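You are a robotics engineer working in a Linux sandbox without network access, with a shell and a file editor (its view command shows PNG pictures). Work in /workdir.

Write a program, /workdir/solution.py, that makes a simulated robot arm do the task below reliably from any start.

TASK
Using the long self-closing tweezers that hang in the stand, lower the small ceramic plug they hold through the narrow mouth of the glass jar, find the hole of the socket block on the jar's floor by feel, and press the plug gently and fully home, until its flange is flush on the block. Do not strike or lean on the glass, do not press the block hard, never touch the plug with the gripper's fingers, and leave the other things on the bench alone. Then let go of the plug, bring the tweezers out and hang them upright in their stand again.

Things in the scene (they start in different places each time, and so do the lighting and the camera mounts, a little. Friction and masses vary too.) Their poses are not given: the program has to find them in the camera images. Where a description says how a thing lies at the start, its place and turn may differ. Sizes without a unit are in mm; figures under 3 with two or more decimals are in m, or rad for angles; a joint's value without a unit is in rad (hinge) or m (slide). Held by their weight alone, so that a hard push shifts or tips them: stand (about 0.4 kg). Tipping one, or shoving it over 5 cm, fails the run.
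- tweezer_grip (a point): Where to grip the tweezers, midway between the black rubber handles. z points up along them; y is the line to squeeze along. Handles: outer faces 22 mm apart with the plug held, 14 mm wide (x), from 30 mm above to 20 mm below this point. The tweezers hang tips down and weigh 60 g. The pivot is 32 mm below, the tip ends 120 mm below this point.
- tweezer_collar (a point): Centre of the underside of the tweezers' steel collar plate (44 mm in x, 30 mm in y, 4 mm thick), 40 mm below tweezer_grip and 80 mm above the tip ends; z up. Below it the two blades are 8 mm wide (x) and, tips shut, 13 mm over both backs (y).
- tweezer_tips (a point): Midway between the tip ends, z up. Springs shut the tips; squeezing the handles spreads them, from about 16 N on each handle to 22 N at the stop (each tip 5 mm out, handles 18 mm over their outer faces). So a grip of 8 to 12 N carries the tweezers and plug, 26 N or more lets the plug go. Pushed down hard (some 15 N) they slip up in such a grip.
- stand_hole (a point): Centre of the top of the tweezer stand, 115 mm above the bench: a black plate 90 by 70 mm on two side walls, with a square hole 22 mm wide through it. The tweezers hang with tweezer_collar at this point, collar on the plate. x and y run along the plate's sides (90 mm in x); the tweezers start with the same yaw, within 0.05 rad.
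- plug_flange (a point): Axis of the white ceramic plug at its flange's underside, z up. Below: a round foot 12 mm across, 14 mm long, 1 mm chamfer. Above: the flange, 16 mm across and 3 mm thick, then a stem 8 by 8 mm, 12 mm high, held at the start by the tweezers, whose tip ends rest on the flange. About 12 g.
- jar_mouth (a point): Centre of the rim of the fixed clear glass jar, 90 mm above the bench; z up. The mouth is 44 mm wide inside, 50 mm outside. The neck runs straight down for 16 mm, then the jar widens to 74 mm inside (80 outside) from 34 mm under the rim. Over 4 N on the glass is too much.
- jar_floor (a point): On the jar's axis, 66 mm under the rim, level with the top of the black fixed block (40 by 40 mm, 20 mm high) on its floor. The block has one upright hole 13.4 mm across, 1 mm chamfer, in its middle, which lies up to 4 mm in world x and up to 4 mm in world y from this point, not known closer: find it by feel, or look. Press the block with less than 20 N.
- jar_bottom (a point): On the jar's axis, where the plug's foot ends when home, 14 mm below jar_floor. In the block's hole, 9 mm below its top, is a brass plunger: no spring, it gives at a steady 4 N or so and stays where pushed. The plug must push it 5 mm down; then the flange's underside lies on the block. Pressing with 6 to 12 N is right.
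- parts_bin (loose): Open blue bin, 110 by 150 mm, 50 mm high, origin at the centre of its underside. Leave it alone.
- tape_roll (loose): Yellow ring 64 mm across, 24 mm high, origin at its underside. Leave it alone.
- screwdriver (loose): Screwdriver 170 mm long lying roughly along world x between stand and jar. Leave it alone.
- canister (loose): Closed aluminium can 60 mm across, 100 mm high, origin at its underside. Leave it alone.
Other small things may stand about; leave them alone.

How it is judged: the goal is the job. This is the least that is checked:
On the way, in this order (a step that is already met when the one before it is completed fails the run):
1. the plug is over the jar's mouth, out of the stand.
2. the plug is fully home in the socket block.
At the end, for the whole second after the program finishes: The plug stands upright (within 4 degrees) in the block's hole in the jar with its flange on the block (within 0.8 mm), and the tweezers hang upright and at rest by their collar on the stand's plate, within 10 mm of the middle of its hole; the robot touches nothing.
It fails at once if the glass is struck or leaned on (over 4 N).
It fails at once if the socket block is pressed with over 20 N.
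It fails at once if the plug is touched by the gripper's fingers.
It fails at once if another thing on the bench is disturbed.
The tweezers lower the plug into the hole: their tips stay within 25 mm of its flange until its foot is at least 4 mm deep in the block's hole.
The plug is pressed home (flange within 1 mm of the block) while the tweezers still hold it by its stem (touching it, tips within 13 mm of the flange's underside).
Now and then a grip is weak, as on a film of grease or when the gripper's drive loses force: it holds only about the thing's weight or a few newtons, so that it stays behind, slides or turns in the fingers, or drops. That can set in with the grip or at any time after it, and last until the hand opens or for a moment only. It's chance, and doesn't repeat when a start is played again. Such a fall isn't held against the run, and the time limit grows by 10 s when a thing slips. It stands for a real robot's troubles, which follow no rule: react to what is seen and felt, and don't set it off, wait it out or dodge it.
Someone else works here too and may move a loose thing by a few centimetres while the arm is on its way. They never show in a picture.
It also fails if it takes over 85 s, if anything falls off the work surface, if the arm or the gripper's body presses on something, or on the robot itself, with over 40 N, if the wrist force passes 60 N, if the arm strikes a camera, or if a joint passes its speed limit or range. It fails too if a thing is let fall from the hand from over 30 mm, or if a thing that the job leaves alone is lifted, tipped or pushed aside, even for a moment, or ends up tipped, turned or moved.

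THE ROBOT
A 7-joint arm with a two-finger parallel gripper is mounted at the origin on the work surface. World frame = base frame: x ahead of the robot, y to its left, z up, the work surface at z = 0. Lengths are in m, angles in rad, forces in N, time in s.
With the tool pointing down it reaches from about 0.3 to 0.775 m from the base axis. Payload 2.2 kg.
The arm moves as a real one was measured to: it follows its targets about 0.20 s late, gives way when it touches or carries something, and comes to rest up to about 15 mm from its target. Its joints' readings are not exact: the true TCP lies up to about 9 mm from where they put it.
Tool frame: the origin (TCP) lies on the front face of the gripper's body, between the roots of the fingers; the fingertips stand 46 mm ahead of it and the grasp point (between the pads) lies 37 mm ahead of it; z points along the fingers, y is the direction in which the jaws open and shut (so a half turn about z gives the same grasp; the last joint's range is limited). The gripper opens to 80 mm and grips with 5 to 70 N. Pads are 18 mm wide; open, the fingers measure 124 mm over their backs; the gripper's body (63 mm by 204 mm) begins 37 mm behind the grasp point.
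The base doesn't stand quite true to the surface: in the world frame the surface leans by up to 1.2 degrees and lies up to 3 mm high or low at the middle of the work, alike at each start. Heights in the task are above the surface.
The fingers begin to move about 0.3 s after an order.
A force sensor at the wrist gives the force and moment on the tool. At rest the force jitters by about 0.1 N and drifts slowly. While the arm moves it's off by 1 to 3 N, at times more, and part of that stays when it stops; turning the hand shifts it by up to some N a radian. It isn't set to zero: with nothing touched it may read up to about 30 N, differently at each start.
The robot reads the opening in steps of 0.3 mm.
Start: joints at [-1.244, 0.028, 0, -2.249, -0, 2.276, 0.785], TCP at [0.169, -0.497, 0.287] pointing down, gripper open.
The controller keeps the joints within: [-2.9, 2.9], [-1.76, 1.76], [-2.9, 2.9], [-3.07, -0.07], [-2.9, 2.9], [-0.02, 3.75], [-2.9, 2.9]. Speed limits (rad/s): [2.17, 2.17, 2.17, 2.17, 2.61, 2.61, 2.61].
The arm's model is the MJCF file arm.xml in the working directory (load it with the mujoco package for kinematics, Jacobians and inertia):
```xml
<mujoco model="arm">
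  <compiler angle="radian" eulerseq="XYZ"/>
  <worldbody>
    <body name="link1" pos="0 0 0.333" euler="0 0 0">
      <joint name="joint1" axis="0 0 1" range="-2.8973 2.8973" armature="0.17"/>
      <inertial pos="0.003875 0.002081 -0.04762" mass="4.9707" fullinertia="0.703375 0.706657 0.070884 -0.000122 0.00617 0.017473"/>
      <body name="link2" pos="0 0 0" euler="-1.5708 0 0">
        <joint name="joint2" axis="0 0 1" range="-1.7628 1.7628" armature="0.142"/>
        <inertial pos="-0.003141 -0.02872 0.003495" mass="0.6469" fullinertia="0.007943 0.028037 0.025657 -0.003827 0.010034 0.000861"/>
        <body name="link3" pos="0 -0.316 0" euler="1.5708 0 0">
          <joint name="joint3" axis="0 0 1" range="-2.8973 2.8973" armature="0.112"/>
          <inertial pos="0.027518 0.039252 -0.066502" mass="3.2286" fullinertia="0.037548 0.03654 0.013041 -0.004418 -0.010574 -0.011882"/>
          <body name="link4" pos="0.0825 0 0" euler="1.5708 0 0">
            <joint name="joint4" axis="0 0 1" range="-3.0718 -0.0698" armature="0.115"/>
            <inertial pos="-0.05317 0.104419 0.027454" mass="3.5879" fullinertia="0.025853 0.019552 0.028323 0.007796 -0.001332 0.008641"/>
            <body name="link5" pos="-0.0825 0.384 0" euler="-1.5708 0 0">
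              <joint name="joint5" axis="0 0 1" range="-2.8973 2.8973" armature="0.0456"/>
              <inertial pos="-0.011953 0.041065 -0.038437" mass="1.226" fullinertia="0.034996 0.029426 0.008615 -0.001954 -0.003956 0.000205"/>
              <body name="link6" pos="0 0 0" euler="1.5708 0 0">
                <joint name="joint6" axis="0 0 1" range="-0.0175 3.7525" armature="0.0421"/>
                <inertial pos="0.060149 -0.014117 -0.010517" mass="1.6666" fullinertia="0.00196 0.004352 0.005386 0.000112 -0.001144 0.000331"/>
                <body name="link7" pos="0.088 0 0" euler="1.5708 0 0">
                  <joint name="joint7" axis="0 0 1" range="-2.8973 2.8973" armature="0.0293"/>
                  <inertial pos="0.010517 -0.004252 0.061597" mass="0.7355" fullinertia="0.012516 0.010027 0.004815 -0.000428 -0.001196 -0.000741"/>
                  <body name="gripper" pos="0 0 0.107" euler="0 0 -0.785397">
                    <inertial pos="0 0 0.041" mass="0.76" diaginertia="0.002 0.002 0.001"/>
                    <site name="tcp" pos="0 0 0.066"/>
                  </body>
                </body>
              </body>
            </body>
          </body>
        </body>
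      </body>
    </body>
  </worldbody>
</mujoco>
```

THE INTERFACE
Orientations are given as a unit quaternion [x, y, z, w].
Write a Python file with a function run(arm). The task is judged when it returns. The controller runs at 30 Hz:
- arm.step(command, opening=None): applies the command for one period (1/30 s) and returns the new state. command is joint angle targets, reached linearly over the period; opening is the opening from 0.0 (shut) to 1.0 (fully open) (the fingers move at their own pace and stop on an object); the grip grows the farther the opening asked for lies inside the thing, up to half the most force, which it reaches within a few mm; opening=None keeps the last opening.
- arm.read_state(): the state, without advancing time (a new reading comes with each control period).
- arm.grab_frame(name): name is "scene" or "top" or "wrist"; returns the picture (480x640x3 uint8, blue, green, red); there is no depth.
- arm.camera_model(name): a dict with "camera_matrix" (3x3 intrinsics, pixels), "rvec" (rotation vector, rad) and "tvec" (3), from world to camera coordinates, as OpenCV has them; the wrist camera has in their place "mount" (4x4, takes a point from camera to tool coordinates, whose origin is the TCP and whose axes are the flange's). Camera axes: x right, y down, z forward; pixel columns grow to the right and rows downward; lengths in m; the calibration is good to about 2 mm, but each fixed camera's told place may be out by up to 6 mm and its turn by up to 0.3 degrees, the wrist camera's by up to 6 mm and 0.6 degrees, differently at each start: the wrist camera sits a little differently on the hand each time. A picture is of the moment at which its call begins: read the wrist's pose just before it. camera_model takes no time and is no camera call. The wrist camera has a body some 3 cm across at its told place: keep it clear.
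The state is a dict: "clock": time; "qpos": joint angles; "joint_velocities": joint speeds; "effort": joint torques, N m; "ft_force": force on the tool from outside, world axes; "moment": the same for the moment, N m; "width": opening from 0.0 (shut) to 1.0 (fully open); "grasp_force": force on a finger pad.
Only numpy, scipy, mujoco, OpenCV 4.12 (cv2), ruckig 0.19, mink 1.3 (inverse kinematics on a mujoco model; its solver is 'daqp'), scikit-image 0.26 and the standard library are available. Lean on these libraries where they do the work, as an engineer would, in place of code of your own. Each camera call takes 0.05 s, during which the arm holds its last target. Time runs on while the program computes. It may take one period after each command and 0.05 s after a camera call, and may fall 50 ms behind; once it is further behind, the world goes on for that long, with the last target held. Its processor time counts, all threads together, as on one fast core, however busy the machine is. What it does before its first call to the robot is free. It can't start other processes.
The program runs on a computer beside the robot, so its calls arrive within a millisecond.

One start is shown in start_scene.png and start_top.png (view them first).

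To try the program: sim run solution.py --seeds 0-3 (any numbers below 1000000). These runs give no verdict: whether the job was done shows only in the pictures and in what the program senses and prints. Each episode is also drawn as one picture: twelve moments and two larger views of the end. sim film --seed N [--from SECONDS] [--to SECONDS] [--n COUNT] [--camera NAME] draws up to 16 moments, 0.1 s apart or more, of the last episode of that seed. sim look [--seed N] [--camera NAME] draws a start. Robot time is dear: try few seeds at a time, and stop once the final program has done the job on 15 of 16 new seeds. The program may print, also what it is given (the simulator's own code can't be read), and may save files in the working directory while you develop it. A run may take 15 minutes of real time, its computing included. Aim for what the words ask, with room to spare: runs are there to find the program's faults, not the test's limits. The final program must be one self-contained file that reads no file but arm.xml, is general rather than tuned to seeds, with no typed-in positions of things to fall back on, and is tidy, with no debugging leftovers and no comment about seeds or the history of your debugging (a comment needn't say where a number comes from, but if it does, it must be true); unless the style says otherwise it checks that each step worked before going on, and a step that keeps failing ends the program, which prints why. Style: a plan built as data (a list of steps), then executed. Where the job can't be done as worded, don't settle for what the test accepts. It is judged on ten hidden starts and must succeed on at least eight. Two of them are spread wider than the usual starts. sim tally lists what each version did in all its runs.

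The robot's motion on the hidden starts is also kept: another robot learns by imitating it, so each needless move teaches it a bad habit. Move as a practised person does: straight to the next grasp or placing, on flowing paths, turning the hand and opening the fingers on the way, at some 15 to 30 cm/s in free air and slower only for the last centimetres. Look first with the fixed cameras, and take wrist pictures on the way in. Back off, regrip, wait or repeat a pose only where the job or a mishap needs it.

View /workdir/start_scene.png

View /workdir/start_top.png

```bash
cd /workdir; ls -la; sim --help; sim run --help; sim look --help; sim film --help; nproc; python -V
```

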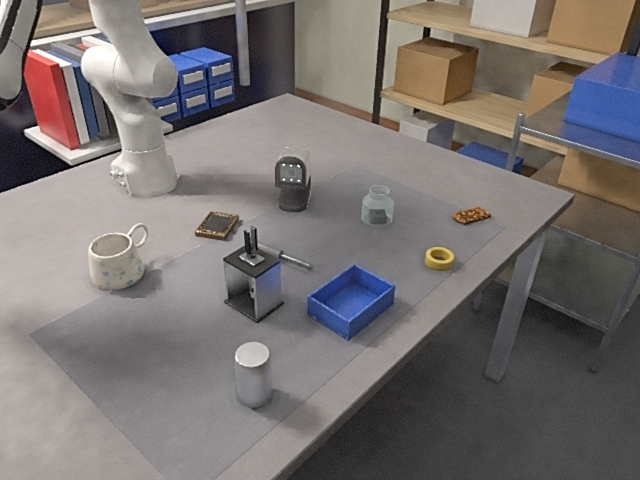

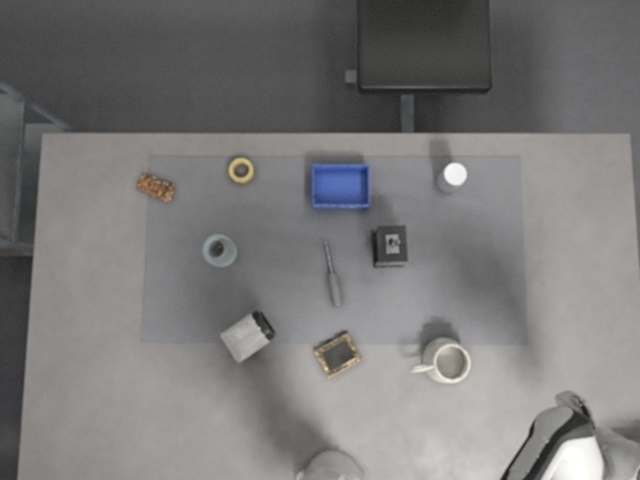

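```text
total 780
drwxr-xr-x  3 agent agent   4096 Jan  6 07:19 .
drwxr-xr-x 23 root  root    4096 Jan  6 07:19 ..
-rw-r--r--  1 agent agent   2539 Jan  1  1970 arm.xml
drwxr-xr-x  2 agent agent   4096 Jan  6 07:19 pics
-rw-r--r--  1 agent agent 443428 Jan  1  1970 start_scene.png
-rw-r--r--  1 agent agent 333845 Jan  1  1970 start_top.png
usage: sim [-h] {run,look,film,tally} ...

positional arguments:
  {run,look,film,tally}

options:
  -h, --help            show this help message and exit
usage: sim run [-h] [--seeds SEEDS] [--film] program

positional arguments:
  program

options:
  -h, --help     show this help message and exit
  --seeds SEEDS
  --film
usage: sim look [-h] [--seed SEED] [--camera CAMERA]

options:
  -h, --help       show this help message and exit
  --seed SEED
  --camera CAMERA
usage: sim film [-h] [--seed SEED] [--from START] [--to STOP] [--n N]
                [--camera CAMERA]

options:
  -h, --help       show this help message and exit
  --seed SEED
  --from START
  --to STOP
  --n N
  --camera CAMERA
4
Python 3.13.15
```

```bash
cd /workdir; for s in 0 1 2; do sim look --seed $s; done; sim look --seed 0 --camera wrist; ls -la pics; sim tally
```

```text
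picture: /workdir/pics/look_1.png
picture: /workdir/pics/look_2.png
picture: /workdir/pics/look_3.png
picture: /workdir/pics/look_4.png
total 1672
drwxr-xr-x 2 agent agent   4096 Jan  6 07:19 .
drwxr-xr-x 3 agent agent   4096 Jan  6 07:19 ..
-rw-r--r-- 1 agent agent 453744 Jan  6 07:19 look_1.png
-rw-r--r-- 1 agent agent 451109 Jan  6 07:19 look_2.png
-rw-r--r-- 1 agent agent 454285 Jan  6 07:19 look_3.png
-rw-r--r-- 1 agent agent 336030 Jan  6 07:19 look_4.png
no runs yet
```

View /workdir/pics/look_1.png

View /workdir/pics/look_2.png

View /workdir/pics/look_3.png

View /workdir/pics/look_4.png

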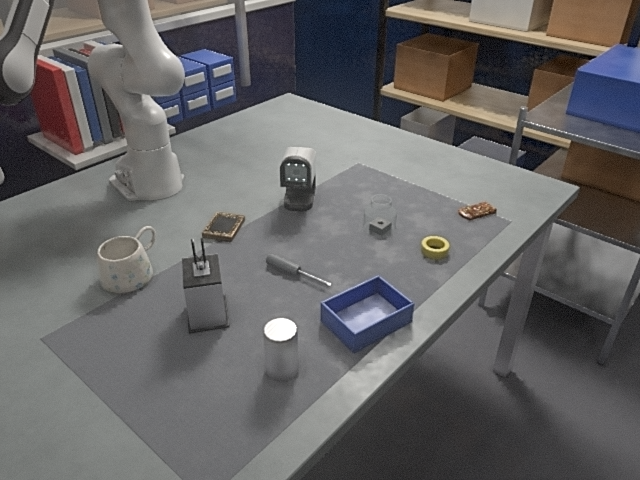

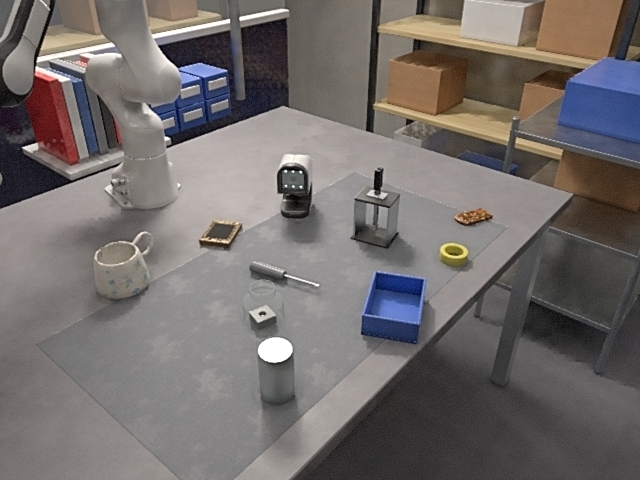

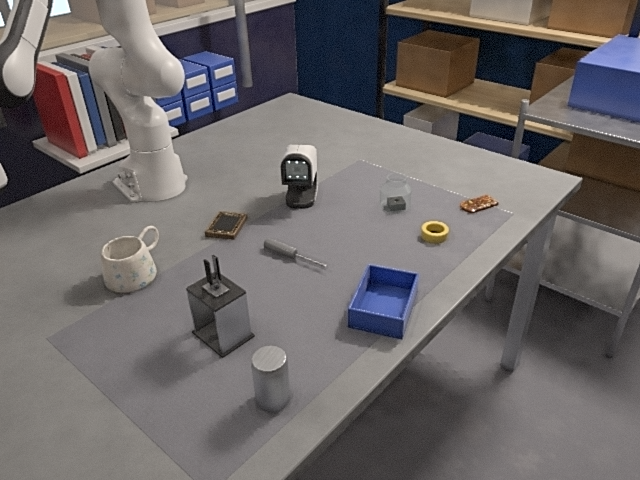

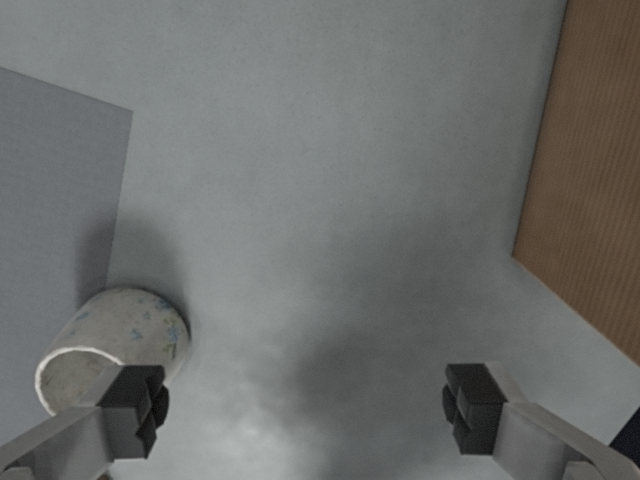

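```bash
cd /workdir; mkdir -p data dev; cat > dev/probe.py <<'E'
import pickle, time, os, numpy as np
def run(arm):
    d={'state':arm.read_state()}
    for n in ('top','scene','wrist'):
        d[n]=arm.grab_frame(n); d[n+'_m']=arm.camera_model(n)
    k=len([f for f in os.listdir('data') if f.startswith('start')])
    pickle.dump(d,open('data/start_%d_%d.pkl'%(k,os.getpid()),'wb'))
    np.set_printoptions(precision=4,suppress=True)
    print(k,d['state'],d['top_m'],d['scene_m'],d['wrist_m'])
E
sim run dev/probe.py --seeds 0-1; ls data pics
```

```text
seed 0: ran (1.45 s)
  peaks (forces smoothed over 0.04 s; joint_speed as a share of its limit): {'wrist_N': 0.09, 'joint_speed': 0.0}
  printed:
    1 {'clock': 0.0, 'qpos': array([-1.2441,  0.0291,  0.0002, -2.2482, -0.    ,  2.2763,  0.7854]), 'joint_velocities': array([-0.0022, -0.0012, -0.002 , -0.    ,  0.0011,  0.0037,  0.0001]), 'effort': array([ -0.0522, -28.8715,  -0.0136,  21.0947,   0.4841,   2.3131,
            -0.0141]), 'ft_force': array([  9.5076,  18.3311, -30.7083]), 'moment': array([ 0.5858, -0.0271,  0.1638]), 'grasp_force': 0.0, 'width': 0.9983354037267079} {'camera_matrix': array([[533.5458,   0.    , 324.1718],
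           [  0.    , 533.5458, 231.1478],
           [  0.    ,   0.    ,   1.    ]]), 'rvec': array([ 2.1389, -2.1568,  0.1236]), 'tvec': array([0.0009, 0.6244, 1.31  ])} {'camera_matrix': array([[554.7499,   0.    , 320.2521],
           [  0.    , 554.7499, 236.6802],
           [  0.    ,   0.    ,   1.    ]]), 'rvec': array([ 2.0382,  0.7677, -0.4031]), 'tvec': array([-0.4627, -0.126 ,  1.5676])} {'camera_matrix': array([[385.2051,   0.    , 317.827 ],
           [  0.    , 385.2051, 235.1753],
           [  0.    ,   0.    ,   1.    ]]), 'mount': array([[-0.001 , -0.937 , -0.3494,  0.0775],
           [ 1.    , -0.0013,  0.0006,  0.0076],
           [-0.001 , -0.3494,  0.937 , -0.045 ],
           [ 0.    ,  0.    ,  0.    ,  1.    ]])}
seed 1: ran (1.45 s)
  peaks (forces smoothed over 0.04 s; joint_speed as a share of its limit): {'wrist_N': 0.09, 'joint_speed': 0.0}
  printed:
    0 {'clock': 0.0, 'qpos': array([-1.2441,  0.0291,  0.0002, -2.2483,  0.    ,  2.2763,  0.7854]), 'joint_velocities': array([-0.0019, -0.0005,  0.0021,  0.0018,  0.0014,  0.0021,  0.0007]), 'effort': array([ -0.0515, -28.8664,  -0.0111,  21.1008,   0.4887,   2.315 ,
            -0.0142]), 'ft_force': array([  2.7457, -17.4345,  -7.9175]), 'moment': array([ 0.0377, -0.0162,  0.037 ]), 'grasp_force': 0.0, 'width': 0.9983354037267079} {'camera_matrix': array([[533.5458,   0.    , 324.1718],
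           [  0.    , 533.5458, 231.1478],
           [  0.    ,   0.    ,   1.    ]]), 'rvec': array([ 2.1185, -2.1644,  0.1267]), 'tvec': array([0.0245, 0.6201, 1.3283])} {'camera_matrix': array([[554.7499,   0.    , 320.2521],
           [  0.    , 554.7499, 236.6802],
           [  0.    ,   0.    ,   1.    ]]), 'rvec': array([ 2.0082,  0.7455, -0.3998]), 'tvec': array([-0.4732, -0.1139,  1.5592])} {'camera_matrix': array([[385.2051,   0.    , 317.827 ],
           [  0.    , 385.2051, 235.1753],
           [  0.    ,   0.    ,   1.    ]]), 'mount': array([[-0.001 , -0.937 , -0.3494,  0.0775],
           [ 1.    , -0.0013,  0.0006,  0.0076],
           [-0.001 , -0.3494,  0.937 , -0.045 ],
           [ 0.    ,  0.    ,  0.    ,  1.    ]])}
2 run
data:
start_0_1162.pkl
start_1_1161.pkl

pics:
look_1.png
look_2.png
look_3.png
look_4.png
```

```bash
cd /workdir; mkdir -p looks; time (for s in $(seq 0 11); do p=$(sim look --seed $s --camera top | awk '{print $2}'); mv $p looks/top_$s.png; done)
python - <<'E'
import cv2,numpy as np
ims=[cv2.resize(cv2.imread(f'looks/top_{s}.png')[130:380,120:540],None,fx=1.5,fy=1.5,interpolation=cv2.INTER_CUBIC) for s in range(12)]
cv2.imwrite('m.png',np.vstack([np.hstack(ims[i*3:i*3+3]) for i in range(4)]))
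E
```

View /workdir/m.png

```text

real	0m18.642s
user	0m0.382s
sys	0m0.080s
```

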